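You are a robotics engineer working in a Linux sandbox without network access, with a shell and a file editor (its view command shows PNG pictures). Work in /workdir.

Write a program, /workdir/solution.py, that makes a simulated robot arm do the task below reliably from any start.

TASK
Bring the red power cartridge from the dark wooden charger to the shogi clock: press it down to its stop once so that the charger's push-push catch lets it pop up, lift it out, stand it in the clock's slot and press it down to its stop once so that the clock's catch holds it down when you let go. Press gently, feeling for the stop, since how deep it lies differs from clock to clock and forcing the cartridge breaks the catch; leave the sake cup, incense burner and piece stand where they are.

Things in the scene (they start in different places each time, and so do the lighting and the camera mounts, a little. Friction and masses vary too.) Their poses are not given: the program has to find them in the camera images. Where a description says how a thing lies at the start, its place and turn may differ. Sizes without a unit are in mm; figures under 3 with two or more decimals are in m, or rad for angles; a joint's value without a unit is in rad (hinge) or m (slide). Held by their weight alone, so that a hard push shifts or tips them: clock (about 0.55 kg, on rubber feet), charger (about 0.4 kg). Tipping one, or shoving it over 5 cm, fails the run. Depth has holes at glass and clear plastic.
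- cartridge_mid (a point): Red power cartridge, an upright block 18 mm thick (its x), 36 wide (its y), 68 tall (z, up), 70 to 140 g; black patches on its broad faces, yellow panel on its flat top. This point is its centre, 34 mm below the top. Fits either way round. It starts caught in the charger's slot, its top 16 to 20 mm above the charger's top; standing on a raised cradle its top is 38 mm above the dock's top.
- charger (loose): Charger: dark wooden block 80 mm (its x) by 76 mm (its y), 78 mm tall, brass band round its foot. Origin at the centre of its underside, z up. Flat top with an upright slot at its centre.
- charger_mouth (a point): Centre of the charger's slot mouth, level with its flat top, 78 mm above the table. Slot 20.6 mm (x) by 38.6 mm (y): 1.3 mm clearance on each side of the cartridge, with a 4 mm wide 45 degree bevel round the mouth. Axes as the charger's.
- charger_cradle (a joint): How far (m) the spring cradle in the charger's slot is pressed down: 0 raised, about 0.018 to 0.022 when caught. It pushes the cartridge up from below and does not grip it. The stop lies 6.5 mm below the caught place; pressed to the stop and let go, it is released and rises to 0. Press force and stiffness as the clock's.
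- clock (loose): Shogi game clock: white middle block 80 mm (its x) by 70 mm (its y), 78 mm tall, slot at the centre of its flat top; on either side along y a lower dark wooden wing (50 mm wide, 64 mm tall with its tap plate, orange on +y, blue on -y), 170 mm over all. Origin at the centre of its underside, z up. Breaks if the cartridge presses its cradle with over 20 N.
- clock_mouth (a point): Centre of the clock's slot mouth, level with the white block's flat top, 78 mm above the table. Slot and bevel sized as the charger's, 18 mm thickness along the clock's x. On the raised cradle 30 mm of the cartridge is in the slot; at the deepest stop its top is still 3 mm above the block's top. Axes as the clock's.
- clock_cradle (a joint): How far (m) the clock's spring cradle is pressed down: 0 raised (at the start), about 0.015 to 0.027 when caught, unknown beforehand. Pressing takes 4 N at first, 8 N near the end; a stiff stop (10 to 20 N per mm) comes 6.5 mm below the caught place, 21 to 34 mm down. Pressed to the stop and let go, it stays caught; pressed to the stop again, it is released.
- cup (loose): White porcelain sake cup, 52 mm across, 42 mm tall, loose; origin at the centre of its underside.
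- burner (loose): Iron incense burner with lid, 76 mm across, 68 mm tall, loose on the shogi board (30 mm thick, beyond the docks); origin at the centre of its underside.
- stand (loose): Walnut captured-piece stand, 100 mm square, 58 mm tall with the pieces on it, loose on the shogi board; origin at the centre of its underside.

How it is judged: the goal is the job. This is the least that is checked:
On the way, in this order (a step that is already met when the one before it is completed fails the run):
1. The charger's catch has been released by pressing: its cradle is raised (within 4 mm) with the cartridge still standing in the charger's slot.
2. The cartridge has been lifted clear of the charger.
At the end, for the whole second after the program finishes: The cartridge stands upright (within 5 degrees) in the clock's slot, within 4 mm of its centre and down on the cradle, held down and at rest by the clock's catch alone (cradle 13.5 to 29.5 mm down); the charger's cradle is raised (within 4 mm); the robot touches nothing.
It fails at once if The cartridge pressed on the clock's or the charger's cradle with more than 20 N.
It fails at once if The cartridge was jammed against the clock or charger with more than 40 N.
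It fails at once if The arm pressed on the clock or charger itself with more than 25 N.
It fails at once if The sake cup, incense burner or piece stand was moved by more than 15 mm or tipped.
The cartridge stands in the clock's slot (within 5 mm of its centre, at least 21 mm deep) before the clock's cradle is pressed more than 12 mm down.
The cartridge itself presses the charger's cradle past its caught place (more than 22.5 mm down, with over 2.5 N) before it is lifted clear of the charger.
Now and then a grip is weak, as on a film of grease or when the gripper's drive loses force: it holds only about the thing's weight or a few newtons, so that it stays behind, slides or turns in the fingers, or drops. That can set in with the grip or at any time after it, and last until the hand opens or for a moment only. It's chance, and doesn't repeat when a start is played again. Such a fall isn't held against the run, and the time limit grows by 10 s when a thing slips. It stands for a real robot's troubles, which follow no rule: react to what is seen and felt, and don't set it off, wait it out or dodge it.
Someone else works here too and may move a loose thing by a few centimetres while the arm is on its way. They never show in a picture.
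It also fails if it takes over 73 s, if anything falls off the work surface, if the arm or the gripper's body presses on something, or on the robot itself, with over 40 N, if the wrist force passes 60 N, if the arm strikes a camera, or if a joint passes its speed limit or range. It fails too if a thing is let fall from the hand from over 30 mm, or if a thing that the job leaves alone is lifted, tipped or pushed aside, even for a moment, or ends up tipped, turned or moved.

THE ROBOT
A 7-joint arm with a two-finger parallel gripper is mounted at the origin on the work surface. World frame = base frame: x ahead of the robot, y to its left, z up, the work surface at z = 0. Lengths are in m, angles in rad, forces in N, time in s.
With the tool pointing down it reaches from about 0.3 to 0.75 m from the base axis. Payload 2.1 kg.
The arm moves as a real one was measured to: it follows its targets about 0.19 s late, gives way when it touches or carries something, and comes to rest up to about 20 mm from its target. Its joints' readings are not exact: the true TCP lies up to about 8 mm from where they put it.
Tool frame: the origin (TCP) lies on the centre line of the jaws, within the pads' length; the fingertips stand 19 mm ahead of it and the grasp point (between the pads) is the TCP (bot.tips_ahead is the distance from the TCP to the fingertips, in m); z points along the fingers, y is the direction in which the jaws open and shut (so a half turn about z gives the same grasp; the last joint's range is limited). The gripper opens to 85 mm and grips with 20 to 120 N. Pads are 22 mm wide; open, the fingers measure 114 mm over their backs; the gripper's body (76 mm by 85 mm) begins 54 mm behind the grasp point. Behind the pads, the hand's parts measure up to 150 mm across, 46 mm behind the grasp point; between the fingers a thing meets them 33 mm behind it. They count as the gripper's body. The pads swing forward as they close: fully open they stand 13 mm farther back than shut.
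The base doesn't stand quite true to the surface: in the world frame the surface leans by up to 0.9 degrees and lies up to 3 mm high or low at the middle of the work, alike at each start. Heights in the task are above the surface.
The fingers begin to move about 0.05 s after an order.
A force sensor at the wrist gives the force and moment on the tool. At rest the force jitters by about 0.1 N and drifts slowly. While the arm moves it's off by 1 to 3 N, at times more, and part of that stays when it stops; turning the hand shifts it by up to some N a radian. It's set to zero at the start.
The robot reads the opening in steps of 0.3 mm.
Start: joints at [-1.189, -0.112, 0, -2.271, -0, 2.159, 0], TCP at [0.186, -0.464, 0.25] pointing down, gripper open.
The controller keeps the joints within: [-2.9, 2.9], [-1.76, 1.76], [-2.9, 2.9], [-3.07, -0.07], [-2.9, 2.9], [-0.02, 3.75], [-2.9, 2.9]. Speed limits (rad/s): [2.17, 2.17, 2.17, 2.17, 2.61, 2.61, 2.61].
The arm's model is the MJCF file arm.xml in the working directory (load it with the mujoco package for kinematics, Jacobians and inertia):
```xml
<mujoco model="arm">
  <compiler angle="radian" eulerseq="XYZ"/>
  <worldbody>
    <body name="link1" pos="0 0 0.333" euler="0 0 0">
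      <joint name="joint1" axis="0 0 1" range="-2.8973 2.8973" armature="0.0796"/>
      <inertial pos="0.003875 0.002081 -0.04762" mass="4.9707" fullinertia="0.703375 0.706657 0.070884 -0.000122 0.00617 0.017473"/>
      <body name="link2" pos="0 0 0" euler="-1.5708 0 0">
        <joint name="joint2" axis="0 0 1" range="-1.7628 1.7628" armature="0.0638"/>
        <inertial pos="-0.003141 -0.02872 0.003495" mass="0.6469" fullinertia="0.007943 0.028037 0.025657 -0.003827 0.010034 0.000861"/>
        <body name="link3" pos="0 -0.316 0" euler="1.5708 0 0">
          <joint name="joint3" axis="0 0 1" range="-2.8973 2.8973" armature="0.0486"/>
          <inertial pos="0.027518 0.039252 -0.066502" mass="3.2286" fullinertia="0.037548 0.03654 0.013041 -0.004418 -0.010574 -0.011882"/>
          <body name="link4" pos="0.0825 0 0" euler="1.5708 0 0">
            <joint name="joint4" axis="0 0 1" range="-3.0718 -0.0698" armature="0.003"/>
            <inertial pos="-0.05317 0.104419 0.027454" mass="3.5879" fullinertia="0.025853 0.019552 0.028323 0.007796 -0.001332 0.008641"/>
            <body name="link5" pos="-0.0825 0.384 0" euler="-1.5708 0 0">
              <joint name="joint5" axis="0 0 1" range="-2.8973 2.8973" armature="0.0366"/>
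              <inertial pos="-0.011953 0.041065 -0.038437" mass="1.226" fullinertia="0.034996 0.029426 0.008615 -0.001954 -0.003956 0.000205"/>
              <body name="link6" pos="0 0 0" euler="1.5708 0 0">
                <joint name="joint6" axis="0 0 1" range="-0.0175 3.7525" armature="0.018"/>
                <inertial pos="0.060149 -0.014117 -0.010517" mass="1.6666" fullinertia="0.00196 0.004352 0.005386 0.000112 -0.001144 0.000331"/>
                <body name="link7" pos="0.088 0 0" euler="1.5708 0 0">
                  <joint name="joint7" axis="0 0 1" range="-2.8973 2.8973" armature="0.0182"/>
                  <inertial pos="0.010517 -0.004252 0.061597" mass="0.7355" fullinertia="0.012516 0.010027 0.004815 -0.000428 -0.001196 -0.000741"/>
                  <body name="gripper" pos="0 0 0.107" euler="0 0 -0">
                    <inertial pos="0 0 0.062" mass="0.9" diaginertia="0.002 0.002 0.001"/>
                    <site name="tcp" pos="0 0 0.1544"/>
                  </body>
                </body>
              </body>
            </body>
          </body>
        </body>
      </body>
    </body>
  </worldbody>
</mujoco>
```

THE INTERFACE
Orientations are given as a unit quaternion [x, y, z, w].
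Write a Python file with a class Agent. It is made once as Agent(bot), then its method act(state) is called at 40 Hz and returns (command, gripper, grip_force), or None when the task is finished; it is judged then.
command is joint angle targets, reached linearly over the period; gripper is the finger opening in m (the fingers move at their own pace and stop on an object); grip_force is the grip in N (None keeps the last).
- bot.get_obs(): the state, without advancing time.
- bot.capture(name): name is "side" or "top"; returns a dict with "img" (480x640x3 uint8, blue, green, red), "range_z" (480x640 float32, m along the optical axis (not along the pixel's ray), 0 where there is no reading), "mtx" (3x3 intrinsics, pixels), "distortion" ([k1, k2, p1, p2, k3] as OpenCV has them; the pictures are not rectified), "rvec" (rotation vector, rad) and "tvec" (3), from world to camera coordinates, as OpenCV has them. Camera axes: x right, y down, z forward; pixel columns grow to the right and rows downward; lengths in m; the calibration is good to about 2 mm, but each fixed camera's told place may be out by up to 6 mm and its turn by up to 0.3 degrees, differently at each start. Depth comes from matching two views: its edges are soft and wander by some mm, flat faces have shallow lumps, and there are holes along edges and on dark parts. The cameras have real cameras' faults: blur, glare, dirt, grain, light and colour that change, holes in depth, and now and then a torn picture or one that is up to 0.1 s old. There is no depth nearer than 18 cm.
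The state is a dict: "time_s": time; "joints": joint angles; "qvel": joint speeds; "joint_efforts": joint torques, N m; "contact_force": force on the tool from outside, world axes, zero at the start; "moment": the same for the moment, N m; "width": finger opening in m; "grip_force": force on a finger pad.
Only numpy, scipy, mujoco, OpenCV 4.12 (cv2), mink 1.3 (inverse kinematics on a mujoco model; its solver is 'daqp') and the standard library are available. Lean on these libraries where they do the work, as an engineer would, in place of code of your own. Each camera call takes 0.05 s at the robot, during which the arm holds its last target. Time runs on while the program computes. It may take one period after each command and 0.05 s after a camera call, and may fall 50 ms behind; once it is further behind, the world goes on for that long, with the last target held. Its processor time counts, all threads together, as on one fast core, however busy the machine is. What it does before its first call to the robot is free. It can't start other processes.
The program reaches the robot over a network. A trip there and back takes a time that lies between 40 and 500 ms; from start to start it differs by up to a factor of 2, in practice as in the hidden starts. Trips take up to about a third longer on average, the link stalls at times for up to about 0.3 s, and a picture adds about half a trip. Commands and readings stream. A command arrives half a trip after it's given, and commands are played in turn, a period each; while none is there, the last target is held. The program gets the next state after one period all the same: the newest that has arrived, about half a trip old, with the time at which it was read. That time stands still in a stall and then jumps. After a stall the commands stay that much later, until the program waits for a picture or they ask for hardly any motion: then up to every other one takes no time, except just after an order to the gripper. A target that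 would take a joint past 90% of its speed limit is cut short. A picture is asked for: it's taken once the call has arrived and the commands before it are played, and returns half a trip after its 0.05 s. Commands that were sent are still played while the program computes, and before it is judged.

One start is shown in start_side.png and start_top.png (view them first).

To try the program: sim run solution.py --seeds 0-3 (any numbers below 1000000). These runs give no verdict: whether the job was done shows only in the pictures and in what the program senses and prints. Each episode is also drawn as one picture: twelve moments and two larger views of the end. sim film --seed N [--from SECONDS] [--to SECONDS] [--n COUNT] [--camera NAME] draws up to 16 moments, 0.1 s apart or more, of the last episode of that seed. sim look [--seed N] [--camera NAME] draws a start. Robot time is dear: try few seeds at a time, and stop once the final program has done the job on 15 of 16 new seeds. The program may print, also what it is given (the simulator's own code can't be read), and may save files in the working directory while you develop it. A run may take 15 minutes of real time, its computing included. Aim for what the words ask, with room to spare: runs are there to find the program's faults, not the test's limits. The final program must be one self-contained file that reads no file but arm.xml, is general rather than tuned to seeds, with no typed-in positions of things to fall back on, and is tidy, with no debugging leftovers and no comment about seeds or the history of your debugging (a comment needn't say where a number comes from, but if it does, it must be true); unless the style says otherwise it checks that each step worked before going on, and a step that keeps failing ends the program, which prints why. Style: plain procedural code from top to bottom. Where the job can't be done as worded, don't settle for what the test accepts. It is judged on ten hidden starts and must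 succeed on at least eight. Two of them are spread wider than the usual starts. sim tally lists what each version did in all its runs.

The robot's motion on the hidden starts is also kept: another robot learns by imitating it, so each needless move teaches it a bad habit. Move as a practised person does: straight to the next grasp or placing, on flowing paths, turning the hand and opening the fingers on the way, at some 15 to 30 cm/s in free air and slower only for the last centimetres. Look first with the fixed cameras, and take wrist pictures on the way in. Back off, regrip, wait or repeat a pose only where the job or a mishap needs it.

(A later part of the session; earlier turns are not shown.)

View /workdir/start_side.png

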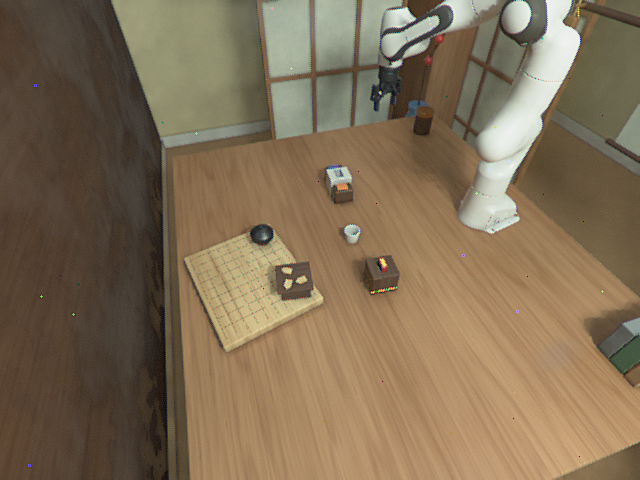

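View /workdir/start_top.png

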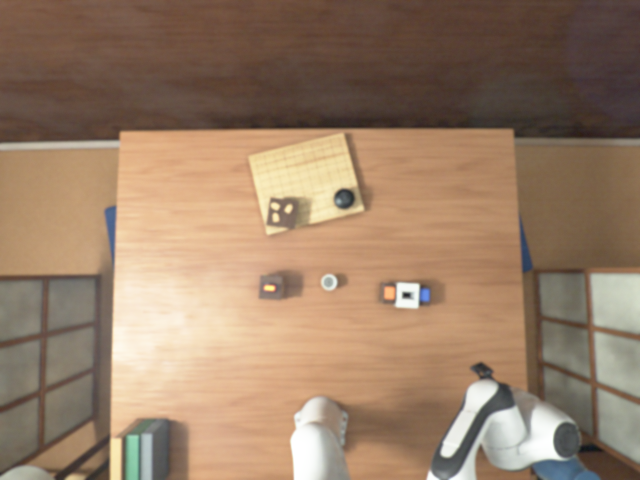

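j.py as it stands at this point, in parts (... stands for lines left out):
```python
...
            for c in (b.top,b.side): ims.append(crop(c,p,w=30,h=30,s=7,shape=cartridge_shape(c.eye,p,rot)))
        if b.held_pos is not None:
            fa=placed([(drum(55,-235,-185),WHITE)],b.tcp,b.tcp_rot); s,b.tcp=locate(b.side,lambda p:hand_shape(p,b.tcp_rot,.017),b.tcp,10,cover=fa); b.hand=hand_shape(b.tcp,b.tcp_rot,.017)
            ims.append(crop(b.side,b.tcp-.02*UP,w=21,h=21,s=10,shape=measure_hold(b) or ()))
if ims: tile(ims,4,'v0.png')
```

```bash
cd /workdir; python - <<'E'
from ed import *
import ed
fn('leads_on','''
def leads_on(rig, obstacles, plan):
    """Whether the plan can be carried out and leaves the cartridge ready for the next step."""
    if not hand_fits(obstacles, *plan.placing, plan.width):
        return False
    pos, rot = plan.result
    if upright(rot):
        return reachable(rig, plan.grasp, plan.placing)
    if rot[:2, 2] @ pos[:2] < 0:    # a top end towards the base would cramp the wrist
        return False
    down = pointing_down(np.arctan2(rot[1, 2], rot[0, 2]) + np.pi / 2)
    before, after = down @ turn(np.pi / 4, JAW_AXIS), down @ turn(-np.pi / 4, JAW_AXIS)
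    grasp = at_height(pos + 20 * MM * rot[:, 2], TIPS)
    risen = at_height(pos, CLEAR), straightened(plan.placing[1])
    return hand_fits(obstacles, grasp, before, WIDE) and any(
        reachable(rig, plan.grasp, plan.placing, risen, (grasp, before @ flip),
                  (pos + 40 * MM * UP, after @ flip)) for flip in (turn(0), turn(np.pi)))
''')
rep('if rot[2, 2] > 0.9 and','if upright(rot) and')
rep('def placed(','''def upright(rot):
    return rot[2, 2] > 0.99


def placed(''')
rep('''    score, pos, rot = max(fits, key=lambda found: found[0])
    for step in (0.17''','''    for dock in (rig.charger, rig.clock):
        if apart(spots[0], dock.pos) < 45 * MM:    # it may lean with a corner in the slot
            fits += [fit(dock.pos + 16 * MM * UP, turn(dock.yaw) @ turn(n * np.pi / 8, [1, 0, 0]), 9)
                     for n in range(16) if n % 4]
    score, pos, rot = max(fits, key=lambda found: found[0])
    for step in (0.17''')
rep('''    dock, top = find_docked(rig)
    if dock is None:
        yield from draw_back''','''    dock, top = find_docked(rig)
    if dock is None or apart(rig.pos, dock.pos) > 30 * MM:    # from aside, the hand may hide it
        yield from draw_back''')
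save()
E
OMP_NUM_THREADS=1 python m.py; sed -i 's/measure_hold(b)/measure_hold(b,.03)/' j.py; python j.py 4565 4435 | grep -A1 fallen
```

View /workdir/v0.png

```bash
cd /workdir; sed -n '1,75p;160,470p' solution.py
```

```bash
cd /workdir; sed -n '470,$p' solution.py
```

```text
  fallen 0.77 [446.45 -19.24   9.  ] [-0.96 -0.29  0.  ] [-0. -0. -1.] [[455.09 -15.8   18.21]
 [439.34  -1.82  14.14]]
slant z [-0.71  0.   -0.71]
fail 1 [0.64 0.26 0.03] 0.041846179165370444
loop [ 0.34 -0.26  0.02] [ 0. -1.  0.] [-0.63 -0.21  0.   -2.58 -0.02  2.36 -2.18] [(True, False), (True, True)]
0 [0. 0. 0. 0. 0. 0. 0. 0. 0. 0.]
1 [ 2.  2. -1.  2.  2.  2.  2.  2.  2.]
2 [2. 2. 2. 1. 1. 2. 2. 2. 1. 2. 2. 1. 2. 2. 2. 2. 6.]
3 [1. 2. 2. 2. 2. 1. 1. 2. 1. 2. 2. 2. 1. 1. 2. 1. 2. 2. 2. 2. 2. 1. 2. 1. 2. 2. 2. 2. 1. 1. 2. 1. 1. 2. 2. 2. 1. 2. 2. 1. 2. 1. 2. 2.]
0.37075933800000005
Traceback (most recent call last):
  File "/workdir/j.py", line 10, in <module>
    fa=placed([(drum(55,-235,-185),WHITE)],b.tcp,b.tcp_rot); s,b.tcp=locate(b.side,lambda p:hand_shape(p,b.tcp_rot,.017),b.tcp,10,cover=fa); b.hand=hand_shape(b.tcp,b.tcp_rot,.017)
                                                                     ~~~~~~^^^^^^^^^^^^^^^^^^^^^^^^^^^^^^^^^^^^^^^^^^^^^^^^^^^^^^^^^^^^^^^^
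TypeError: locate() missing 1 required positional argument: 'reach'
```

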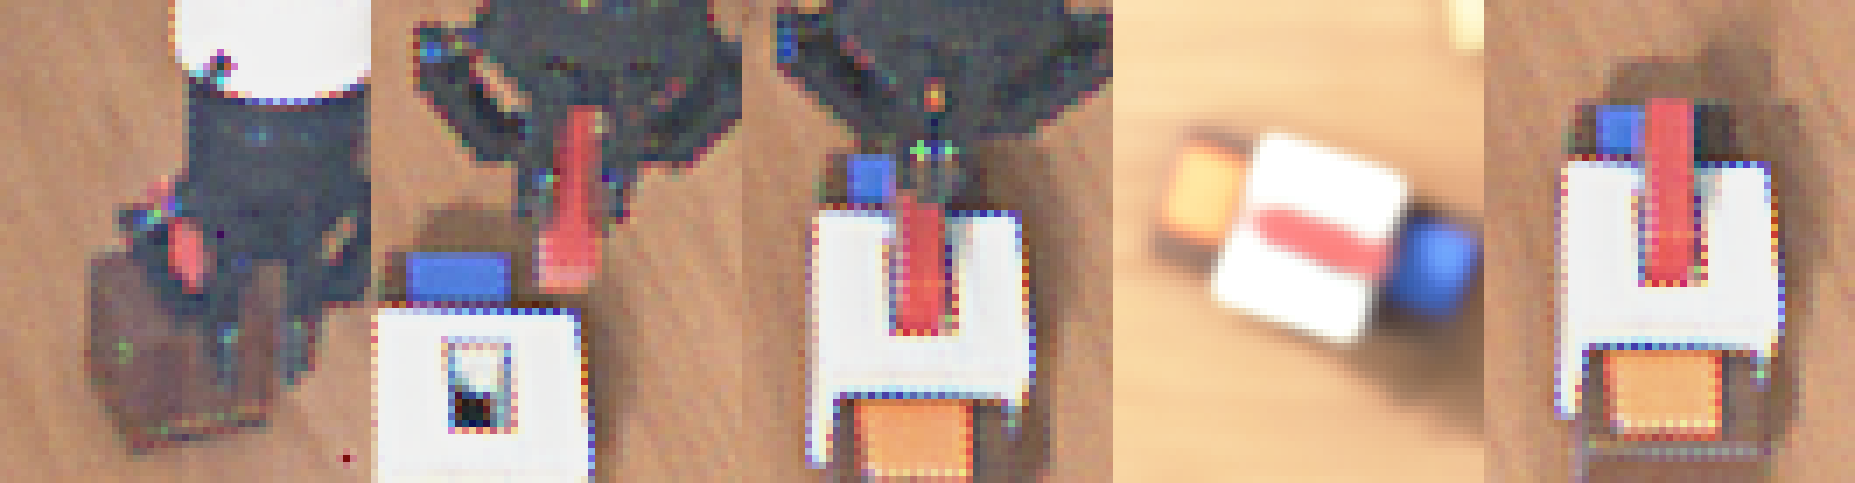

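```text
"""Bring the power cartridge from the charger to the shogi clock.

Things are found by drawing their known shapes and sliding the drawing over the picture.
The hand is found the same way, and the arm's model is shifted onto it at each dock, so
that the errors of the camera's mount and of the joints' readings cancel. Heights and
stops are found by touch. All positions are in a frame whose z = 0 is the work surface.

Each step is a generator that yields one robot command per period.
"""
from collections import deque
from itertools import product
from types import SimpleNamespace

import cv2
import mink
import mujoco
import numpy as np
from scipy.signal import convolve
from scipy.spatial import KDTree
from scipy.spatial.transform import Rotation

MM = 1e-3
PERIOD = 1 / 40
UP = np.array([0.0, 0.0, 1.0])
MID_REACH = np.array([0.5, 0.0, 0.0])
TRIES = 4

# The things.
CARTRIDGE = np.array([18, 36, 68]) * MM
HALF_LENGTH = CARTRIDGE[2] / 2
CARTRIDGE_WEIGHT = 1.0
DOCK_TOP = 78 * MM
RAISED = DOCK_TOP + 38 * MM        # the cartridge's top on a raised cradle
CAUGHT = DOCK_TOP + 18 * MM        # and about where a catch holds it
SEATED = 30 * MM                   # length of it in the slot on a raised cradle
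OVERTRAVEL = 6.5 * MM              # from the caught place to the stop
CLOCK_LEAST_TRAVEL = 21 * MM
LEDGES = np.array([0, 30, 48, 64, 78]) * MM    # table, board, cradle, clock's wing, dock's top

# The hand.
TIPS = 19 * MM                     # ahead of the TCP
PAD_WIDTH = 22 * MM
JAW_AXIS = np.array([0.0, 1.0, 0.0])
GRIP_FORCE = 60.0
GRIP_DEPTH = 10 * MM               # of the TCP below the cartridge's top
SHUT, OPEN, WIDE = 0.0, 48 * MM, 85 * MM
BODY_RADIUS = 36 * MM
HOVER = RAISED + TIPS + 16 * MM    # height of the TCP for a look at a dock
CLEAR = 170 * MM                   # height of the TCP for carrying over things

# Speeds (m/s, rad/s) and forces (N).
TRAVEL, HOIST, NEAR, FEEL, PRESS = 0.28, 0.2, 0.12, 0.03, 0.013
TURN_SPEED, JOINT_SPEED = 1.0, 1.3
TOUCH_FORCE, STOP_FORCE, BLOCKED_FORCE = 1.5, 11.0, 9.0

# The arm's servo, fitted to logged motion: springs and dampers at the joints and at the
# flange, dry friction, and a load and torques that it leaves uncompensated.
JOINT_SPRING = np.diag([40.0, 30, 50, 25, 35, 25, 10])
JOINT_DAMPER = np.diag([4.0, 6, 5, 5, 3, 2, 1])
FLANGE_SPRING = np.diag([400.0] * 3 + [15] * 3)
FLANGE_DAMPER = np.diag([37.0] * 3 + [2] * 3)
FRICTION = np.array([0.92, 1.15, 0.70, 0.89, 0.73, 0.70, 0.52])
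TORQUE_BIAS = np.array([-0.45, 0.03, 0.34, -0.47, 0.02, -0.25, 0.02])
SAG_LOAD = 3.65
REACTION = 0.35                    # s from a command to the reading that shows it, with margin

# Colours (blue, green, red).
TABLE, DARK_WOOD, BLACK = (80, 110, 150), (55, 62, 85), (42, 42, 40)
WHITE, SHADE, BEVEL, SLOT = (205, 210, 205), (182,) * 3, (126,) * 3, (135,) * 3
RED, YELLOW, ORANGE, BLUE = (52, 52, 175), (100, 200, 215), (75, 125, 215), (170, 90, 65)
ALL_COLOURS = np.array([[0.4, 0.4, 0.2], [0.5, -1, 0.5], [-0.5, 0, 0.5]])
REDNESS = np.array([[0.35, -0.85, 0.5]])    # red counts up, yellow down, the rest little
FAIR_MATCH, GOOD_MATCH, CLEAR_MATCH, SURE_MATCH = 0.3, 0.45, 0.55, 0.7


            (rectangle(-4 * UP, [20.6, 38.6, 0]), SLOT)]
    return placed(far + middle + slot + near, pos, rot)


def hand_shape(pos, rot, width):
    """The gripper's body, its finger linkages at this opening, and the wrist."""
    gap = width / 2 / MM
    swing = np.arcsin((gap - 5.5) / 57.5)
    root, drive = np.array([13, -86]), np.array([28.6, -90])
    inner = root + 57.5 * np.array([np.sin(swing), np.cos(swing)])
    outer = inner + [18, -6.5]
    knuckle = drive + 31.8 * np.array([np.cos(0.57 - swing), np.sin(0.57 - swing)])
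    pad = np.array([[x, y, inner[1] + z]
                    for x in (-11, 11) for y in (gap, gap + 10) for z in (0, 45)])
    finger = [bar(root, inner, 28, 5), bar(drive, knuckle, 10, 6), bar(knuckle, outer, 24, 7),
              bar(outer, inner, 12, 7), pad]
    parts = [drum(35.5, -158, -110), bar([-19, -87], [19, -87], 32, 20)]
    parts += [part * [1, side, 1] for part in finger for side in (-1, 1)]
    return placed([(part, BLACK) for part in parts] + [(drum(38, -220, -158), WHITE)], pos, rot)


# ---------------------------------------------------------------------------- seeing

def open_camera(bot, name):
    """Take a first picture, and level the camera's pose on the work surface in it."""
    shot = bot.capture(name)
    depth = shot["range_z"]
    rows, cols = np.indices(depth.shape, np.float32)
    flat = cv2.undistortPoints(np.dstack([cols, rows]).reshape(-1, 1, 2),
                               shot["mtx"], shot["distortion"])
    rays = np.dstack([flat.reshape(*depth.shape, 2), np.ones_like(rows)])
    rot = cv2.Rodrigues(shot["rvec"])[0]
    eye = -rot.T @ shot["tvec"] - MID_REACH
    points = (rays[::3, ::3] * depth[::3, ::3, None]).reshape(-1, 3) @ rot + eye
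    points = points[(abs(points) < [0.25, 0.45, 0.03]).all(axis=1)]
    terms = np.c_[points[:, :2], np.ones(len(points))]
    plane = np.median(points[:, 2]) * UP
    for band in (15 * MM, 8 * MM, 6 * MM):
        near = abs(terms @ plane - points[:, 2]) < band
        plane = np.linalg.lstsq(terms[near], points[near, 2], rcond=None)[0]
    lean = np.array([-plane[1], plane[0], 0.0])
    level = Rotation.from_rotvec(lean).as_matrix()
    return SimpleNamespace(name=name, mtx=shot["mtx"], distortion=shot["distortion"], lean=lean,
                           eye=level @ (eye - plane[2] * UP) + MID_REACH, rot=rot @ level.T,
                           rays=cv2.transform(rays, level @ rot.T), img=shot["img"], depth=depth)


def take_picture(rig, cam):
    shot = rig.bot.capture(cam.name)
    cam.img, cam.depth = shot["img"], shot["range_z"]
    sense(rig, rig.bot.get_obs())


def point_cloud(cam, window=np.s_[:, :]):
    return cam.rays[window] * cv2.medianBlur(cam.depth, 3)[window][..., None] + np.float32(cam.eye)


def points_around(cam, pos, pixels):
    """The depth points in a square of the picture round a position."""
    u, v = np.maximum(project(cam, pos[None])[0].astype(int), pixels)
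    return point_cloud(cam, np.s_[v - pixels:v + pixels, u - pixels:u + pixels]).reshape(-1, 3)


def project(cam, points):
    return cv2.projectPoints((points - cam.eye) @ cam.rot.T, np.zeros(3), np.zeros(3),
                             cam.mtx, cam.distortion)[0][:, 0]


def paint(cam, shape, corner, size, ground):
    """The shape as the camera would see it, in a window of the picture."""
    canvas = np.empty((size[1] * 4, size[0] * 4, 3), np.uint8)
    cv2.rectangle(canvas, (0, 0), canvas.shape[1::-1], ground, cv2.FILLED)
    for points, colour in shape:
        pixels = (project(cam, points) - corner + 0.5) * 4 - 0.5
        cv2.fillConvexPoly(canvas, cv2.convexHull(np.int32(pixels * 16)), colour, shift=4)
    return cv2.resize(canvas, tuple(size), interpolation=cv2.INTER_AREA)


def contrast(img, channels):
    """Local contrast in the given mixes of the colours; little changed by lighting."""
    img = cv2.transform(img.astype(np.float32), channels)
    return np.tanh((cv2.GaussianBlur(img, (0, 0), 0.9) - cv2.GaussianBlur(img, (0, 0), 2.2)) / 15)


def peak(before, best, after):
    """Where the parabola through three evenly spaced scores is highest."""
    return np.clip((before - after) / (2 * min(before + after - 2 * best, -1e-6)), -1, 1)


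def match(cam, shape, reach, ground=TABLE, cover=(), channels=ALL_COLOURS):
    """Score and pixel shift of the shape's best match, ignoring what cover hides."""
    pixels = project(cam, np.vstack([points for points, _ in shape]))
    corner = pixels.min(axis=0).astype(int) - 5
    size = pixels.max(axis=0).astype(int) + 7 - corner
    drawing = paint(cam, shape, corner, size, ground)
    shown = np.uint8((drawing != ground).any(axis=2))
    hidden = np.uint8((paint(cam, cover, corner, size, ground) != ground).any(axis=2))
    mask = np.uint8(cv2.dilate(shown, np.ones((5, 5))) > cv2.dilate(hidden, np.ones((3, 3))))
    window = cv2.getRectSubPix(cam.img, tuple(size + 2 * reach), tuple(corner + (size - 1) / 2))
    scores = cv2.matchTemplate(contrast(window, channels), contrast(drawing, channels),
                               cv2.TM_CCORR_NORMED, mask=mask)
    scores = np.nan_to_num(scores, posinf=0, neginf=0)
    _, score, _, (u, v) = cv2.minMaxLoc(scores[1:-1, 1:-1])
    fine = peak(*scores[v + 1, u:u + 3]), peak(*scores[v:v + 3, u + 1])
    return score, np.add((u + 1 - reach, v + 1 - reach), fine)


def locate(cam, shape_of, pos, rot, reach, **options):
    """Slide a shape level from pos until it matches; returns the score and the position."""
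    for pixels in (reach, 2, 2):
        score, shift = match(cam, shape_of(cam.eye, pos, rot), pixels, **options)
        probe = project(cam, pos + np.eye(3, k=-1) * MM)
        pos = pos + np.r_[np.linalg.solve((probe[1:] - probe[0]).T, shift) * MM, 0]
    return score, pos


def locate_clock(cam, pos, yaw, reach, cover=()):
    """Score, mouth position and yaw of the clock near the given pose."""
    for step in (0.15, 0.08, 0.04):
        score, pos = locate(cam, clock_shape, pos, turn(yaw), reach, cover=cover)
        shapes = [clock_shape(cam.eye, pos, turn(yaw + extra)) for extra in (-step, 0, step)]
        yaw += step * peak(*(match(cam, shape, 2, cover=cover)[0] for shape in shapes))
        reach = 2
    return score, pos, yaw


def locate_standing(cam, dock, height, reach, cover=()):
    """Score and position of the top of a cartridge that stands this high in the dock."""
    return locate(cam, docked_shape, at_height(dock.pos, height), turn(dock.yaw), reach,
                  ground=dock.colour, cover=cover, channels=REDNESS)


def footprint(points):
    """Centre, sides (shorter first) and heading of the shorter side of a patch of points."""
    centre, sides, angle = cv2.minAreaRect(np.float32(points[:, :2] / MM))
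    yaw = np.radians(angle + 90 * (sides[0] > sides[1]))
    return np.array(centre) * MM, np.sort(sides) * MM, yaw


def find_docks(cam, thorough):
    """The charger and the clock among the blocks of their height, or None.

    A block of the right size gives its own heading. A thorough search tries every block at
    every heading, in case a dock has run together with its neighbour.
    """
    cloud = point_cloud(cam)
    x, y, z = cv2.split(cloud)
    raised = (z > 45 * MM) & (z < 125 * MM) & (x > 0.1) & (np.hypot(x, y) < 0.9)
    _, labels, stats, _ = cv2.connectedComponentsWithStats(np.uint8(raised))
    chargers, clocks = [], []
    for label in 1 + np.flatnonzero(stats[1:, cv2.CC_STAT_AREA] > 250):
        centre, sides, heading = footprint(cloud[labels == label])
        mouth = at_height(centre, DOCK_TOP)
        reach = 30 if thorough else 4
        if thorough or abs(sides / MM - [78, 82]).max() < 14:
            for yaw in heading + np.linspace(0, np.pi, 18 if thorough else 2, endpoint=False):
                dock = SimpleNamespace(pos=mouth, yaw=yaw, colour=DARK_WOOD)
                dock.score, top = locate_standing(cam, dock, CAUGHT, reach)
                dock.pos = at_height(top, DOCK_TOP)
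                if dock.score > GOOD_MATCH and stands_proud(cam, dock.pos):
                    chargers.append(dock)
        if thorough and sides[1] > 0.14 or abs(sides / MM - [80, 170]).max() < 16:
            for yaw in heading + np.linspace(0, 2 * np.pi, 24 if thorough else 2, endpoint=False):
                score, pos = locate(cam, clock_shape, mouth, turn(yaw), reach)
                if score > GOOD_MATCH:
                    clocks.append(SimpleNamespace(pos=pos, yaw=yaw, colour=WHITE, score=score))
    if not chargers or not clocks:
        return None
    return [max(docks, key=lambda dock: dock.score) for docks in (chargers, clocks)]


def stands_proud(cam, mouth):
    """Whether something sticks up at this point out of a top as high as a dock's."""
    points = points_around(cam, mouth, 15) - mouth
    radius = np.linalg.norm(points[:, :2], axis=1)
    middle, ring = points[radius < 8 * MM, 2], points[abs(radius - 29 * MM) < 4 * MM, 2]
    return (len(middle) > 0 and len(ring) > 0 and abs(np.median(ring)) < 8 * MM
            and np.median(middle) - np.median(ring) > 8 * MM)


def survey(rig):
    """Find both docks from above, and bring the two cameras and the arm into one frame."""
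    rig.top, rig.side = open_camera(rig.bot, "top"), open_camera(rig.bot, "side")
    level = Rotation.from_rotvec((rig.top.lean + rig.side.lean) / 2)
    rig.base.pos = level.apply(rig.base.pos - MID_REACH) + MID_REACH
    rig.base.quat = np.roll(level.as_quat(), 1)
    sense(rig, rig.state)
    rig.plan.update(rig.state["joints"])
    rig.pos, rig.rot = rig.tcp.copy(), rig.tcp_rot.copy()
    for attempt in range(TRIES):
        docks = find_docks(rig.top, thorough=attempt > 1)
        if docks:
            charger, clock = docks
            _, clock.pos, clock.yaw = locate_clock(rig.top, clock.pos, clock.yaw, 2)
            charger_score, top = locate_standing(rig.side, charger, CAUGHT, 9)
            clock_score, mouth = locate(rig.side, clock_shape, clock.pos, turn(clock.yaw), 9)
            if min(charger_score, clock_score) > GOOD_MATCH:
                rig.top.eye[:2] += (top - charger.pos + mouth - clock.pos)[:2] / 2
                charger.pos, clock.pos = np.r_[top[:2], DOCK_TOP], mouth
                rig.charger, rig.clock = docks
                return
        take_picture(rig, rig.top)
        take_picture(rig, rig.side)
    raise GiveUp("the charger with its cartridge and the clock were not both found")


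def look(rig, ranging=False):
    """Take a side picture with the arm at rest and shift the arm's model onto the hand in it.

    The hand's height is left as it is, unless ranging asks to take it from depth.
    """
    cam = rig.side
    yield from wait(rig, 0.12)
    for _ in range(TRIES):
        take_picture(rig, cam)
        forearm = placed([(drum(55, -235, -185), WHITE)], rig.tcp, rig.tcp_rot)
        score, pos = locate(cam, lambda _, *pose: hand_shape(*pose, rig.state["width"]),
                            rig.tcp, rig.tcp_rot, 10, cover=forearm)
        print("  hand", round(score, 2))
        if score > FAIR_MATCH:
            break
    else:
        raise GiveUp("the side camera does not show the hand")
    ray = (cam.eye - pos) / apart(cam.eye, pos)
    if ranging:
        points = points_around(cam, pos + 0.13 * UP, 30) - pos
        body = points[(abs(points[:, 2] - 0.13) < 15 * MM)
                      & (abs(points @ np.cross(ray, UP)) < 20 * MM)]
        radii = np.linalg.norm(body[:, :2], axis=1)
        if np.sum(radii < 2 * BODY_RADIUS) > 20:
            pos = pos + ray * (np.median(radii[radii < 2 * BODY_RADIUS]) - BODY_RADIUS)
    shift_arm(rig, pos - rig.tcp)
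    rig.zero = rig.state["contact_force"]
    rig.hand = hand_shape(rig.tcp, rig.tcp_rot, rig.state["width"])


def find_in(rig, dock, tops):
    """Position of the cartridge's top if it stands in the dock at one of these heights."""
    found = [locate_standing(rig.side, dock, z, 3, rig.hand) for z in tops]
    print("  in", [(round(s, 2), (p - dock.pos) / MM) for s, p in found])
    score, top = max(((score - max(apart(top, dock.pos) - 5 * MM, 0) / (20 * MM), top)
                      for score, top in found), key=lambda pair: pair[0])
    return top if score > CLEAR_MATCH else None


def follow_charger(rig, top_height):
    """Find the charger by its cartridge; if it was moved, measure its turn by its near faces."""
    cam, charger = rig.side, rig.charger
    score, top = locate_standing(cam, charger, top_height, 28, rig.hand)
    print("  charger", round(score, 2), (top - charger.pos) / MM)
    if score < GOOD_MATCH or apart(top, charger.pos) < 4 * MM:
        return
    charger.pos = at_height(top, DOCK_TOP)
    points = points_around(cam, charger.pos, 45) - at_height(top, DOCK_TOP / 2)
    faces = points[(abs(points[:, 2]) < 25 * MM) & (np.linalg.norm(points[:, :2], axis=1) < 65 * MM)
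                   & (points[:, :2] @ (cam.eye - top)[:2] > 0)]
    if len(faces) > 60:
        twist = min(np.radians(np.arange(-44, 45, 2)), key=lambda extra: np.std(
            (abs(faces @ turn(charger.yaw + extra))[:, :2] / MM - [40, 38]).max(axis=1)))
        print("  twist", twist)
        charger.yaw += twist * (abs(twist) > 0.09)


def follow_clock(rig, cover):
    """Find the clock again in the side picture; returns whether it was seen."""
    score, mouth, yaw = locate_clock(rig.side, rig.clock.pos, rig.clock.yaw, 28, cover)
    print("  clock", round(score, 2), (mouth - rig.clock.pos) / MM, round(yaw - rig.clock.yaw, 3))
    if score > GOOD_MATCH:
        rig.clock.pos, rig.clock.yaw = mouth, yaw
    return score > GOOD_MATCH


def measure_hold(rig, margin):
    """See how the cartridge sits in the fingers; returns its shape, or None if it isn't seen.

    It is taken to have swung between the pads if that betters the match by the margin.
    """
    cam, fits = rig.side, []
    for angle in 0.14 * np.arange(-5, 6):
        swung = rig.tcp_rot @ turn(angle, JAW_AXIS)
        expected, rot = rig.tcp + swung @ rig.held_pos, swung @ rig.held_rot
        score, pos = locate(cam, cartridge_shape, expected, rot, 9, cover=rig.hand, channels=REDNESS)
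        fits.append((score - margin * (angle != 0) - 0.05 * abs(angle), expected, pos, rot))
    score, expected, pos, rot = max(fits, key=lambda fit: fit[0])
    print("  held", np.array([f[0] for f in fits]), (pos - expected) / MM)
    if score < GOOD_MATCH:
        return None
    ray = (cam.eye - pos) / apart(cam.eye, pos)
    nearer = (pos - expected) @ ray
    if not -10 * MM < nearer < 6 * MM:    # it only seems so: it has slid along the pads
        pos = pos - nearer * ray
    rig.held_pos, rig.held_rot = (pos - rig.tcp) @ rig.tcp_rot, rig.tcp_rot.T @ rot
    return cartridge_shape(cam.eye, pos, rot)


def reddest_point(cam):
    """The purest red spot in reach that stands off the table."""
    blue, green, red = cv2.split(cv2.GaussianBlur(np.float32(cam.img), (0, 0), 1.2))
    cloud = point_cloud(cam)
    x, y, z = cv2.split(cloud)
    possible = (z > 7 * MM) & (z < 0.15) & (x > 0.15) & (np.hypot(x, y) < 0.85)
    redness = (red - green - abs(green - blue)) / (red + 40)
    return cloud.reshape(-1, 3)[np.argmax(redness * possible)].astype(float)


def find_fallen(rig):
    """Score and pose of the loose cartridge: the way of lying that suits both pictures best."""
    def fit(pos, rot, reach):
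        score, pos = locate(rig.top, cartridge_shape, pos, rot, reach, channels=REDNESS)
        aslant, _ = match(rig.side, cartridge_shape(rig.side.eye, pos, rot), 3, channels=REDNESS)
        return (score + aslant) / 2, pos, rot
```

```text
        return (score + aslant) / 2, pos, rot

    lies = [np.eye(3), turn(np.pi, [1, 0, 0]), turn(np.pi / 2, [1, 0, 0]), turn(np.pi / 2, [0, 1, 0])]
    spots = [reddest_point(rig.top), reddest_point(rig.side)]
    fits = []
    for spot, lie in product(spots[:1] if apart(*spots) < 35 * MM else spots, lies):
        tall = abs(lie[2]) @ CARTRIDGE
        heights = [z for z in LEDGES + tall / 2 if abs(z - spot[2]) < tall / 2 + 8 * MM]
        yaws = np.arange(6 if abs(lie[2, 2]) > 0.5 else 12) * np.pi / 6
        fits += [fit(at_height(spot, z), turn(yaw) @ lie, 9) for z, yaw in product(heights, yaws)]
    for dock in (rig.charger, rig.clock):
        if apart(spots[0], dock.pos) < 45 * MM:    # it may lean with a corner in the slot
            fits += [fit(dock.pos + 16 * MM * UP, turn(dock.yaw) @ turn(n * np.pi / 8, [1, 0, 0]), 9)
                     for n in range(16) if n % 4]
    score, pos, rot = max(fits, key=lambda found: found[0])
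    for step in (0.17, 0.06):
        score, pos, rot = max((fit(pos, turn(extra) @ rot, 2) for extra in (-step, 0, step)),
                              key=lambda found: found[0])
    print("  fallen", round(score, 2), pos / MM, rot[:, 2], rot[:, 0], np.array(spots) / MM)
    return score, pos, rot


def find_obstacles(rig, pos, rot):
    """Points on everything that stands on the table, except the cartridge at this pose."""
    points = point_cloud(rig.top)[::2, ::2].reshape(-1, 3)
    points = points[(points[:, 2] > 15 * MM) & (points[:, 2] < 0.12)
                    & (np.linalg.norm(points[:, :2], axis=1) < 0.9)]
    return points[(abs((points - pos) @ rot) > CARTRIDGE / 2 + 9 * MM).any(axis=1)]


# ---------------------------------------------------------------------------- moving

def make_rig(bot):
    """Everything that the steps share."""
    model = mujoco.MjModel.from_xml_path("arm.xml")
    posture = mink.PostureTask(model, cost=[0, 0, 0.02, 0, 0, 0, 0])
    posture.set_target(np.zeros(7))
    return SimpleNamespace(
        bot=bot, model=model, base=model.body("link1"), measured=mujoco.MjData(model),
        plan=mink.Configuration(model), limits=[mink.ConfigurationLimit(model)],
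        tasks=[mink.FrameTask("tcp", "site", position_cost=10, orientation_cost=3), posture],
        speed=np.zeros(7), rubbing=np.zeros(7), pressing=0.0,
        forces=deque(maxlen=8), zero=np.zeros(3), state=None, width=SHUT, held_pos=None)


def sense(rig, state):
    rig.fresh = rig.state is None or state["time_s"] > rig.state["time_s"]
    rig.state = state
    rig.measured.qpos[:] = state["joints"]
    mujoco.mj_kinematics(rig.model, rig.measured)
    site = rig.measured.site("tcp")
    rig.tcp, rig.tcp_rot = site.xpos.copy(), site.xmat.reshape(3, 3).copy()
    rig.forces.append(state["contact_force"])
    rig.force = np.mean(list(rig.forces)[-3:], axis=0) - rig.zero


def shift_arm(rig, shift):
    """Correct where the arm is thought to be, without moving it."""
    rig.base.pos += shift
    rig.plan.update()
    rig.pos, rig.tcp = rig.pos + shift, rig.tcp + shift


def solve_joints(rig, plan, pos, rot, rounds):
    rig.tasks[0].set_target(mink.SE3.from_rotation_and_translation(mink.SO3.from_matrix(rot), pos))
    for _ in range(rounds):
        step = mink.solve_ik(plan, rig.tasks, 1.0, "daqp", damping=1e-3, limits=rig.limits)
        plan.integrate_inplace(step, 1.0)


def command(rig, pressing=0.0):
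    """The command that takes the hand to rig.pos and rig.rot.

    The joint targets lead the plan by as much as the servo's springs need to overcome
    damping, inertia, friction and sag. Under a pressing force the hand stays soft along
    the vertical, but is kept from bending aside.
    """
    before = rig.plan.q
    solve_joints(rig, rig.plan, rig.pos, rig.rot, 2)
    speed = (rig.plan.q - before) / PERIOD
    rig.rubbing = np.clip(rig.rubbing + speed * PERIOD / 0.0007, -1, 1)
    to_world = np.kron(np.eye(2), rig.rot)
    flange = to_world @ rig.plan.get_frame_jacobian("gripper", "body")
    tcp = to_world @ rig.plan.get_frame_jacobian("tcp", "site")
    spring = JOINT_SPRING + flange.T @ FLANGE_SPRING @ flange
    damper = JOINT_DAMPER + flange.T @ FLANGE_DAMPER @ flange
    load = SAG_LOAD + CARTRIDGE_WEIGHT * (rig.held_pos is not None)
    acceleration = np.clip((speed - rig.speed) / PERIOD, -4, 4)
    torque = (damper @ speed + rig.plan.get_inertia_matrix() @ acceleration
              + FRICTION * rig.rubbing + TORQUE_BIAS + load * flange[2])
    rig.speed = speed
    rig.pressing = max(pressing, rig.pressing - 20 * PERIOD)
    bend = np.linalg.solve(spring, rig.pressing * tcp[2])
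    aside = np.linalg.pinv(tcp) @ (tcp @ bend * [1, 1, 0, 1, 1, 1])
    return rig.plan.q + np.linalg.solve(spring, torque) - aside, rig.width, GRIP_FORCE


def wait(rig, seconds):
    for _ in range(round(seconds / PERIOD)):
        yield command(rig)


def leg(pos, speed, rot=None, width=None):
    """A stretch of a move; the fingers are ordered to width at its end."""
    return SimpleNamespace(pos=pos, speed=speed, rot=rot, width=width)


def dropped(rig):
    return rig.held_pos is not None and rig.state["width"] < 0.6 * CARTRIDGE[0]


def move(rig, *legs, sink=0.0):
    """Go through the legs in one flowing motion, ending at rest or sinking at this speed.

    Slows down where a joint would race, and brakes to a halt if the cartridge leaves the hand.
    """
    blend = 0.6 if any(part.speed > NEAR for part in legs) else 0.35
    start_rot = rig.rot
    times, poses = [0.0], [np.r_[rig.pos, 0, 0, 0]]
    for part in legs:
        twist = poses[-1][3:]
        if part.rot is not None:
            twist = twist_between(start_rot, part.rot)
        pose = np.r_[part.pos + (part is legs[-1]) * sink * blend / 2 * UP, twist]
        change = pose - poses[-1]
        times.append(times[-1] + max(np.linalg.norm(change[:3]) / part.speed,
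                                     np.linalg.norm(change[3:]) / TURN_SPEED, PERIOD))
        poses.append(pose)
    clock = np.arange(-blend, times[-1] + blend + PERIOD, PERIOD)
    path = np.column_stack([np.interp(clock, times, column) for column in np.transpose(poses)])
    path[:, 2] -= sink * np.maximum(clock - times[-1], 0)
    window = np.sin(np.linspace(0, np.pi, round(blend / PERIOD) + 1))[:, None]
    path = convolve(path, window / window.sum(), "valid", "direct")

    index, pace = 1.0, 1.0
    while index < len(path) - 1 and pace > 0:
        allowed = min(1.0, pace * JOINT_SPEED / max(abs(rig.speed).max(), 0.1))
        pace += -0.08 if dropped(rig) else np.clip(max(allowed, 0.2) - pace, -0.08, 0.04)
        index += pace
        pose = np.array([np.interp(index, np.arange(len(path)), column) for column in path.T])
        rig.pos, rig.rot = pose[:3], Rotation.from_rotvec(pose[3:]).as_matrix() @ start_rot
        for part, end in zip(legs, times[1:]):
            if part.width is not None and index * PERIOD >= end + blend / 2:
                rig.width = part.width
        yield command(rig)


def pointing_down(yaw):
    """The hand pointing down with its jaws along this heading."""
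    jaws = turn(yaw)[:, 0]
    return np.column_stack([np.cross(jaws, -UP), jaws, -UP])


def twist_between(start, end):
    return Rotation.from_matrix(end @ start.T).as_rotvec()


def angle_between(start, end):
    return np.linalg.norm(twist_between(start, end))


def straightened(rot):
    """The hand pointing down again, with its jaws along the same heading."""
    return pointing_down(np.arctan2(rot[1, 1], rot[0, 1]))


def reachable(rig, *poses):
    """Whether the hand can go through these poses with the joints well inside their ranges."""
    trial = mink.Configuration(rig.model, rig.plan.q)
    low, high = rig.model.jnt_range.T
    for (start, start_rot), (end, end_rot) in zip(((rig.pos, rig.rot), *poses), poses):
        twist = twist_between(start_rot, end_rot)
        for share in np.linspace(0.2, 1, 5):
            pos = start + share * (end - start)
            solve_joints(rig, trial, pos, turn(share, twist) @ start_rot, 3)
            if (np.linalg.norm(trial.data.site("tcp").xpos - pos) > 2 * MM
                    or np.minimum(trial.q - low, high - trial.q).min() < 0.15):
                return False
    return True


def easier_way(rig, pos, rot, then=None):
    """Of rot and its half turn, the nearer that the arm reaches, best with the next dock too."""
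    def nearest_first(start, end):
        return sorted((end, turn(np.pi) @ end), key=lambda way: angle_between(start, way))

    ways = nearest_first(rig.rot, rot)
    for way in ways if then else ():
        onward = at_height(then.pos, CLEAR), nearest_first(way, pointing_down(then.yaw))[0]
        if reachable(rig, (pos, way), onward):
            return way
    for way in ways:
        if reachable(rig, (pos, way)):
            return way
    raise GiveUp("the cartridge or its dock is out of reach")


def same_way(rig, rot):
    """Of rot and its half turn, the one that the hand is already near."""
    return rot if rot[:, 1] @ rig.rot[:, 1] > 0 else turn(np.pi) @ rot


# ---------------------------------------------------------------------------- the job

def press(rig, top, yaw, least_travel):
    """Press the cartridge's top with the shut fingertips until its stop is felt.

    Returns the tips' height at first touch and how far they went on; 0 if no stop was felt.
    """
    rig.width = SHUT
    rot = same_way(rig, pointing_down(yaw))
    start = top + (TIPS + 4 * MM) * UP
    yield from move(rig, leg(at_height(top, (rig.pos[2] + start[2]) / 2 + 2 * MM), NEAR, rot),
                    leg(start, NEAR / 2), sink=FEEL)
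    touch = rig.tcp[2]
    while rig.force[2] < STOP_FORCE:
        touching = rig.force[2] > TOUCH_FORCE
        if not touching:
            touch = rig.tcp[2]
        if touch - TIPS < top[2] - 11 * MM or rig.tcp[2] - rig.pos[2] > 40 * MM:
            return touch - TIPS, 0.0
        near_stop = touching and touch - rig.tcp[2] > least_travel - FEEL * REACTION
        rig.pos = rig.pos - rig.fresh * (PRESS if near_stop else FEEL) * PERIOD * UP
        yield command(rig, touching * rig.force[2])
    print("press", round((touch - TIPS - top[2]) / MM, 1), round((touch - rig.tcp[2]) / MM, 1))
    return touch - TIPS, touch - rig.tcp[2]


def pop_up(rig):
    """Release the charger's catch; returns the top of the raised cartridge."""
    charger = rig.charger
    rig.width = SHUT
    hover = at_height(charger.pos, HOVER)
    rot = easier_way(rig, hover, pointing_down(charger.yaw), then=rig.clock)
    yield from move(rig, leg(hover, TRAVEL, rot))
    yield from look(rig, ranging=True)
    follow_charger(rig, CAUGHT)
    expected = CAUGHT
    for _ in range(TRIES + 2):
        top = find_in(rig, charger, (CAUGHT, RAISED))
        if top is None:
            yield from look(rig)
            follow_charger(rig, expected)
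        elif top[2] == RAISED:
            return top
        else:
            touch, travel = yield from press(rig, top, charger.yaw, OVERTRAVEL)
            if abs(travel - OVERTRAVEL) < 4 * MM:
                shift_arm(rig, (CAUGHT - touch) * UP)
                expected = RAISED
            yield from move(rig, leg(at_height(rig.pos, RAISED + TIPS), NEAR * 0.6, width=OPEN),
                            leg(at_height(rig.pos, HOVER - 4 * MM), NEAR / 2))
            yield from look(rig)
    raise GiveUp("the cartridge was not seen to pop up in the charger")


def grip(rig, pos, rot):
    """Close on the cartridge, thought to be at this pose; returns whether it is held."""
    across = abs(rig.rot[:, 1] @ rot) @ CARTRIDGE
    rig.width = SHUT
    for _ in range(round(1.5 / PERIOD)):
        before = rig.state["width"]
        yield command(rig)
        width = rig.state["width"]
        if rig.fresh and width < across + 4 * MM and before - width < 0.5 * MM:
            break
    print("  grip", width / MM, rig.state["grip_force"], rig.force)
    if abs(width - across) > 4 * MM:
        return False
    rig.held_pos, rig.held_rot = (pos - rig.tcp) @ rig.tcp_rot * [1, 0, 1], rig.rot.T @ rot
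    return True


def let_go(rig, width):
    """Open the fingers and give them a moment to leave the cartridge."""
    rig.width, rig.held_pos = width, None
    yield from wait(rig, 0.1)


def carry_to_clock(rig, pos, rot):
    """Grasp the upright cartridge and bring it over the clock; returns whether it got there."""
    rig.width = OPEN
    top = pos + HALF_LENGTH * UP
    above = top + (TIPS + 2 * MM) * UP
    hand = easier_way(rig, above, rot @ pointing_down(0))
    legs = [leg(above, NEAR, hand), leg(top - GRIP_DEPTH * UP, NEAR * 0.7)]
    if apart(rig.pos, top) > 20 * MM:
        legs.insert(0, leg(at_height(top, max(rig.pos[2], above[2] + 20 * MM)), TRAVEL, hand))
    yield from move(rig, *legs)
    if not (yield from grip(rig, pos, rot)):
        return False
    over = at_height(rig.clock.pos, CLEAR)
    hand = easier_way(rig, over, pointing_down(rig.clock.yaw))
    yield from move(rig, leg(at_height(rig.pos, CLEAR), NEAR), leg(over, TRAVEL, hand))
    return not dropped(rig)


def lower_into_slot(rig):
    """Lower the held cartridge onto the clock's cradle, giving way to the bevel's push.

    Returns whether it went in.
    """
    rot = same_way(rig, turn(rig.clock.yaw) @ rig.held_rot.T)
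    mouth = rig.clock.pos + HALF_LENGTH * UP - rot @ rig.held_pos
    aligned = max((rig.pos[2] + mouth[2]) / 2 + 4 * MM, mouth[2] + 15 * MM)
    yield from move(rig, leg(at_height(mouth, aligned), NEAR, rot),
                    leg(mouth + 3 * MM * UP, NEAR / 2), sink=FEEL)
    while not dropped(rig):
        depth = mouth[2] - rig.tcp[2]
        blocked = rig.force[2] > BLOCKED_FORCE or rig.tcp[2] - rig.pos[2] > 30 * MM
        if depth > 12 * MM and (blocked or mouth[2] - rig.pos[2] > SEATED + MM):
            print("in", (rig.tcp - mouth) / MM, rig.force)
            return True
        if blocked:
            print("blocked", depth / MM, rig.force)
            rig.held_pos = rig.held_pos + (depth - MM) * UP @ rot    # its foot is on the clock's top
            return False
        push = rig.force[:2] - np.clip(rig.force[:2], -0.7, 0.7)
        touching = rig.force[2] > TOUCH_FORCE
        speed = np.r_[np.clip(4 * push, -8, 8) * MM, -PRESS / 2 if touching else -FEEL]
        rig.pos = rig.pos + rig.fresh * speed * PERIOD
        yield command(rig, touching * rig.force[2])
    return False


def insert(rig):
    """Look at the held cartridge and the slot, and put it in, unless it leaves the hand first."""
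    for attempt in range(TRIES + 1):
        yield from look(rig)
        if dropped(rig):
            return
        cartridge = measure_hold(rig, margin=0.005 if attempt else 0.03)
        if cartridge and follow_clock(rig, rig.hand + cartridge):
            if (yield from lower_into_slot(rig)) or dropped(rig):
                return
            yield from move(rig, leg(at_height(rig.pos, rig.tcp[2] + 25 * MM), NEAR))
    raise GiveUp("the cartridge could not be lined up with the clock's slot")


def hand_fits(obstacles, pos, rot, width):
    """Whether the hand, opened this far, can come straight down to this pose."""
    gap = width / 2 / MM
    parts = [([15, gap + 14, 24], -2), ([24, gap + 35, 12], -36), ([24, 78, 25], -70),
             ([46, 46, 50], -100), ([58, 58, 75], -225)]
    for lift in (0, 30 * MM, 60 * MM):
        points = (obstacles - pos - lift * UP) @ rot / MM
        if sum((abs(points - z * UP) < half).all(axis=1).sum() for half, z in parts) > 2:
            return False
    return True


def clear_spot(obstacles, near):
    """A nearby point of the table, in easy reach and with room round it."""
    spots = np.array([turn(bearing)[:2, 0] * radius for bearing in np.linspace(-0.9, 0.9, 37)
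                      for radius in np.linspace(0.40, 0.60, 9)])
    room, _ = KDTree(obstacles[:, :2]).query(spots)
    return spots[np.argmax(10 * np.minimum(room, 0.13) - np.linalg.norm(spots - near[:2], axis=1))]


def ways_to_hold():
    """Groups of holds on a fallen cartridge, the most useful group first.

    Held aslant by its top end, it is stood up by a quarter turn of the hand. Held otherwise, it
    is laid down in the open, ready for that. A hold is the hand's rotation on the cartridge,
    its place along the cartridge and its lean at the placing.
    """
    for slant, along, lean in ((0, 24, 0), (45, 17, 45), (90, 0, 0), (135, -17, 45),
                               (90, 22, 0), (90, -22, 0)):
        yield [(pointing_down(quarter * np.pi / 2) @ turn(sign * np.radians(slant), JAW_AXIS),
                along * MM, sign * np.radians(lean))
               for sign, quarter in product((1, -1) if slant else (1,), range(4))]
    end_to_end = turn(np.pi / 2, [1, 0, 0])
    yield [(turn(quarter * np.pi / 2) @ hold, 0.0, 0.0)
           for hold, quarter in product((end_to_end, end_to_end.T), range(4))]


def leads_on(rig, obstacles, plan):
    """Whether the plan can be carried out and leaves the cartridge ready for the next step."""
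    if not hand_fits(obstacles, *plan.placing, plan.width):
        return False
    pos, rot = plan.result
    if upright(rot):
        return reachable(rig, plan.grasp, plan.placing)
    if rot[:2, 2] @ pos[:2] < 0:    # a top end towards the base would cramp the wrist
        return False
    down = pointing_down(np.arctan2(rot[1, 2], rot[0, 2]) + np.pi / 2)
    before, after = down @ turn(np.pi / 4, JAW_AXIS), down @ turn(-np.pi / 4, JAW_AXIS)
    grasp = at_height(pos + 20 * MM * rot[:, 2], TIPS)
    risen = at_height(pos, CLEAR), straightened(plan.placing[1])
    return hand_fits(obstacles, grasp, before, WIDE) and any(
        reachable(rig, plan.grasp, plan.placing, risen, (grasp, before @ flip),
                  (pos + 40 * MM * UP, after @ flip)) for flip in (turn(0), turn(np.pi)))


def plan_righting(rig, obstacles, pos, rot):
    """A grasp and a placing that bring the fallen cartridge a step nearer to standing."""
    spot = clear_spot(obstacles, pos)
    floor = pos[2] - abs(rot[2]) @ CARTRIDGE / 2
    for holds in ways_to_hold():
        plans = []
        for hold, along, lean in holds:
            hand, grasp = rot @ hold, pos + along * rot[:, 2]
            grasp[2] = max(grasp[2], floor + abs(hand[2]) @ [PAD_WIDTH / 2, 0, TIPS] + 2 * MM)
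            width = min(abs(hold[:, 1]) @ CARTRIDGE + 26 * MM, WIDE)
            if hand[2, 2] > -0.6 or not hand_fits(obstacles, grasp, hand, width):
                continue
            for heading in np.arange(8) * np.pi / 4:
                end_hand = pointing_down(heading) @ turn(lean, JAW_AXIS)
                end_rot = end_hand @ hold.T
                end_pos = at_height(spot, abs(end_rot[2]) @ CARTRIDGE / 2)
                plans.append(SimpleNamespace(
                    grasp=(grasp, hand), width=width, result=(end_pos, end_rot),
                    placing=(end_pos + end_rot @ rot.T @ (grasp - pos), end_hand),
                    effort=angle_between(rig.rot, hand) + angle_between(hand, end_hand)))
        for plan in sorted(plans, key=lambda plan: plan.effort):
            if leads_on(rig, obstacles, plan):
                print("  right", holds[0][1:3], plan.grasp[0] / MM, plan.placing[0] / MM)
                return plan
    raise GiveUp("the fallen cartridge lies where the hand cannot grasp it")


def set_down(rig, lowest):
    """Sink until something bears the hand's load, or to the given height."""
    rig.zero = np.median(rig.forces, axis=0)
    while rig.force[2] < 2 * TOUCH_FORCE and rig.pos[2] > lowest and not dropped(rig):
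        rig.pos = rig.pos - rig.fresh * PRESS * PERIOD * UP
        yield command(rig)


def shift_fallen(rig, pos, rot, plan):
    """Take the cartridge at this pose from the plan's grasp to its placing, and rise again."""
    (start, hand), (end, end_hand) = plan.grasp, plan.placing
    rig.width = plan.width
    height = max(start[2] + 50 * MM, CLEAR)
    yield from move(rig, leg(at_height(start, height), TRAVEL, hand),
                    leg(start + 25 * MM * UP, HOIST), leg(start, NEAR / 2))
    if (yield from grip(rig, pos, rot)):
        yield from move(rig, leg(at_height(start, height), HOIST),
                        leg(at_height(end, height), TRAVEL, end_hand),
                        leg(end + 20 * MM * UP, HOIST), leg(end + 4 * MM * UP, FEEL), sink=PRESS)
        yield from set_down(rig, end[2] - 18 * MM)
    yield from let_go(rig, plan.width)
    free = rig.pos + 50 * MM * UP
    yield from move(rig, leg(free, NEAR),
                    leg(at_height(free, max(free[2], CLEAR)), HOIST, straightened(rig.rot)))


def draw_back(rig):
    """Take the arm out of the cameras' way and take a picture with each."""
    back = at_height(rig.pos * 0.3 / np.linalg.norm(rig.pos[:2]), 0.26)
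    yield from move(rig, leg(back, TRAVEL))
    take_picture(rig, rig.top)
    take_picture(rig, rig.side)
    rig.hand = hand_shape(rig.tcp, rig.tcp_rot, rig.state["width"])


def search(rig):
    """The fallen cartridge's pose, and the things round it."""
    for _ in range(TRIES):
        score, pos, rot = find_fallen(rig)
        if score > FAIR_MATCH:
            return pos, rot, find_obstacles(rig, pos, rot)
        take_picture(rig, rig.top)
        take_picture(rig, rig.side)
    raise GiveUp("the cartridge fell and was not found again")


def stand_up(rig):
    """Find the fallen cartridge and get it standing where it can be grasped; returns its pose."""
    pos, rot, obstacles = search(rig)
    for _ in range(TRIES + 1):
        grasp = pos + (HALF_LENGTH - GRIP_DEPTH) * UP
        if upright(rot) and hand_fits(obstacles, grasp, rot @ pointing_down(0), OPEN):
            return pos, rot
        plan = plan_righting(rig, obstacles, pos, rot)
        yield from shift_fallen(rig, pos, rot, plan)
        yield from look(rig)
        pos, rot = plan.result
        score, pos = locate(rig.side, cartridge_shape, pos, rot, 6,
                            cover=rig.hand, channels=REDNESS)
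        print("  put", score, (pos - plan.result[0]) / MM)
        if score < SURE_MATCH:
            yield from draw_back(rig)
            pos, rot, obstacles = search(rig)
    raise GiveUp("the fallen cartridge could not be stood up")


def find_docked(rig):
    """The dock in which the side picture shows the cartridge, and its top; or None, None."""
    for dock, heights in ((rig.clock, (RAISED,)), (rig.charger, (CAUGHT, RAISED))):
        top = find_in(rig, dock, heights)
        if top is not None:
            return dock, top
    return None, None


def release_and_check(rig):
    """Open the hand, get clear and see in which dock, if any, the cartridge stands."""
    delivered = rig.held_pos is not None and not dropped(rig)
    yield from let_go(rig, OPEN)
    if rig.pos[2] < HOVER:
        free = rig.pos + (GRIP_DEPTH + TIPS + 5 * MM) * UP
        free[2] = max(free[2], RAISED + TIPS + 4 * MM)
        yield from move(rig, leg(free, NEAR, width=SHUT if delivered else OPEN),
                        leg(free + 12 * MM * UP, NEAR, straightened(rig.rot)))
    elif apart(rig.pos, rig.charger.pos) < 0.12:
        yield from move(rig, leg(at_height(rig.charger.pos, CLEAR), HOIST))
    yield from look(rig)
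    dock, top = find_docked(rig)
    if dock is None or apart(rig.pos, dock.pos) > 30 * MM:    # from aside, the hand may hide it
        yield from draw_back(rig)
        follow_clock(rig, rig.hand)
        dock, top = find_docked(rig)
    return dock, top


def stand_in_clock(rig, top):
    """Bring the raised cartridge into the clock's slot; returns its top there."""
    dock = rig.charger
    for _ in range(TRIES):
        if dock is None:
            pos, rot = yield from stand_up(rig)
        else:
            if top[2] == CAUGHT:
                top = yield from pop_up(rig)
            pos, rot = top - HALF_LENGTH * UP, turn(dock.yaw)
        if (yield from carry_to_clock(rig, pos, rot)):
            yield from insert(rig)
        dock, top = yield from release_and_check(rig)
        if dock is rig.clock:
            return top
        print("The cartridge slipped from the hand.")
    raise GiveUp("the cartridge keeps slipping from the hand")


def latch(rig, top):
    """Press the cartridge in the clock, and see that it stays down."""
    clock = rig.clock
    for _ in range(TRIES + 2):
        if top is not None:
            yield from press(rig, top, clock.yaw, CLOCK_LEAST_TRAVEL)
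            yield from move(rig, leg(at_height(rig.pos, CAUGHT + TIPS + 5 * MM), NEAR * 0.6),
                            leg(at_height(rig.pos, HOVER + 10 * MM), NEAR))
        yield from look(rig)
        top = find_in(rig, clock, (CAUGHT - 6 * MM, CAUGHT - MM, CAUGHT + 4 * MM, RAISED))
        if top is None:
            follow_clock(rig, rig.hand)
        elif top[2] < RAISED:
            return
    raise GiveUp("the cartridge was not seen to stay down in the clock")


def job(rig):
    survey(rig)
    top = yield from pop_up(rig)
    top = yield from stand_in_clock(rig, top)
    yield from latch(rig, top)
    print("Done: the clock's catch holds the cartridge.")


class Agent:
    def __init__(self, bot):
        cv2.setNumThreads(1)
        self.rig = make_rig(bot)
        self.steps = job(self.rig)

    def act(self, state):
        sense(self.rig, state)
        try:
            return next(self.steps, None)
        except GiveUp as reason:
            print(f"Stopped: {reason}.")
            return None
```

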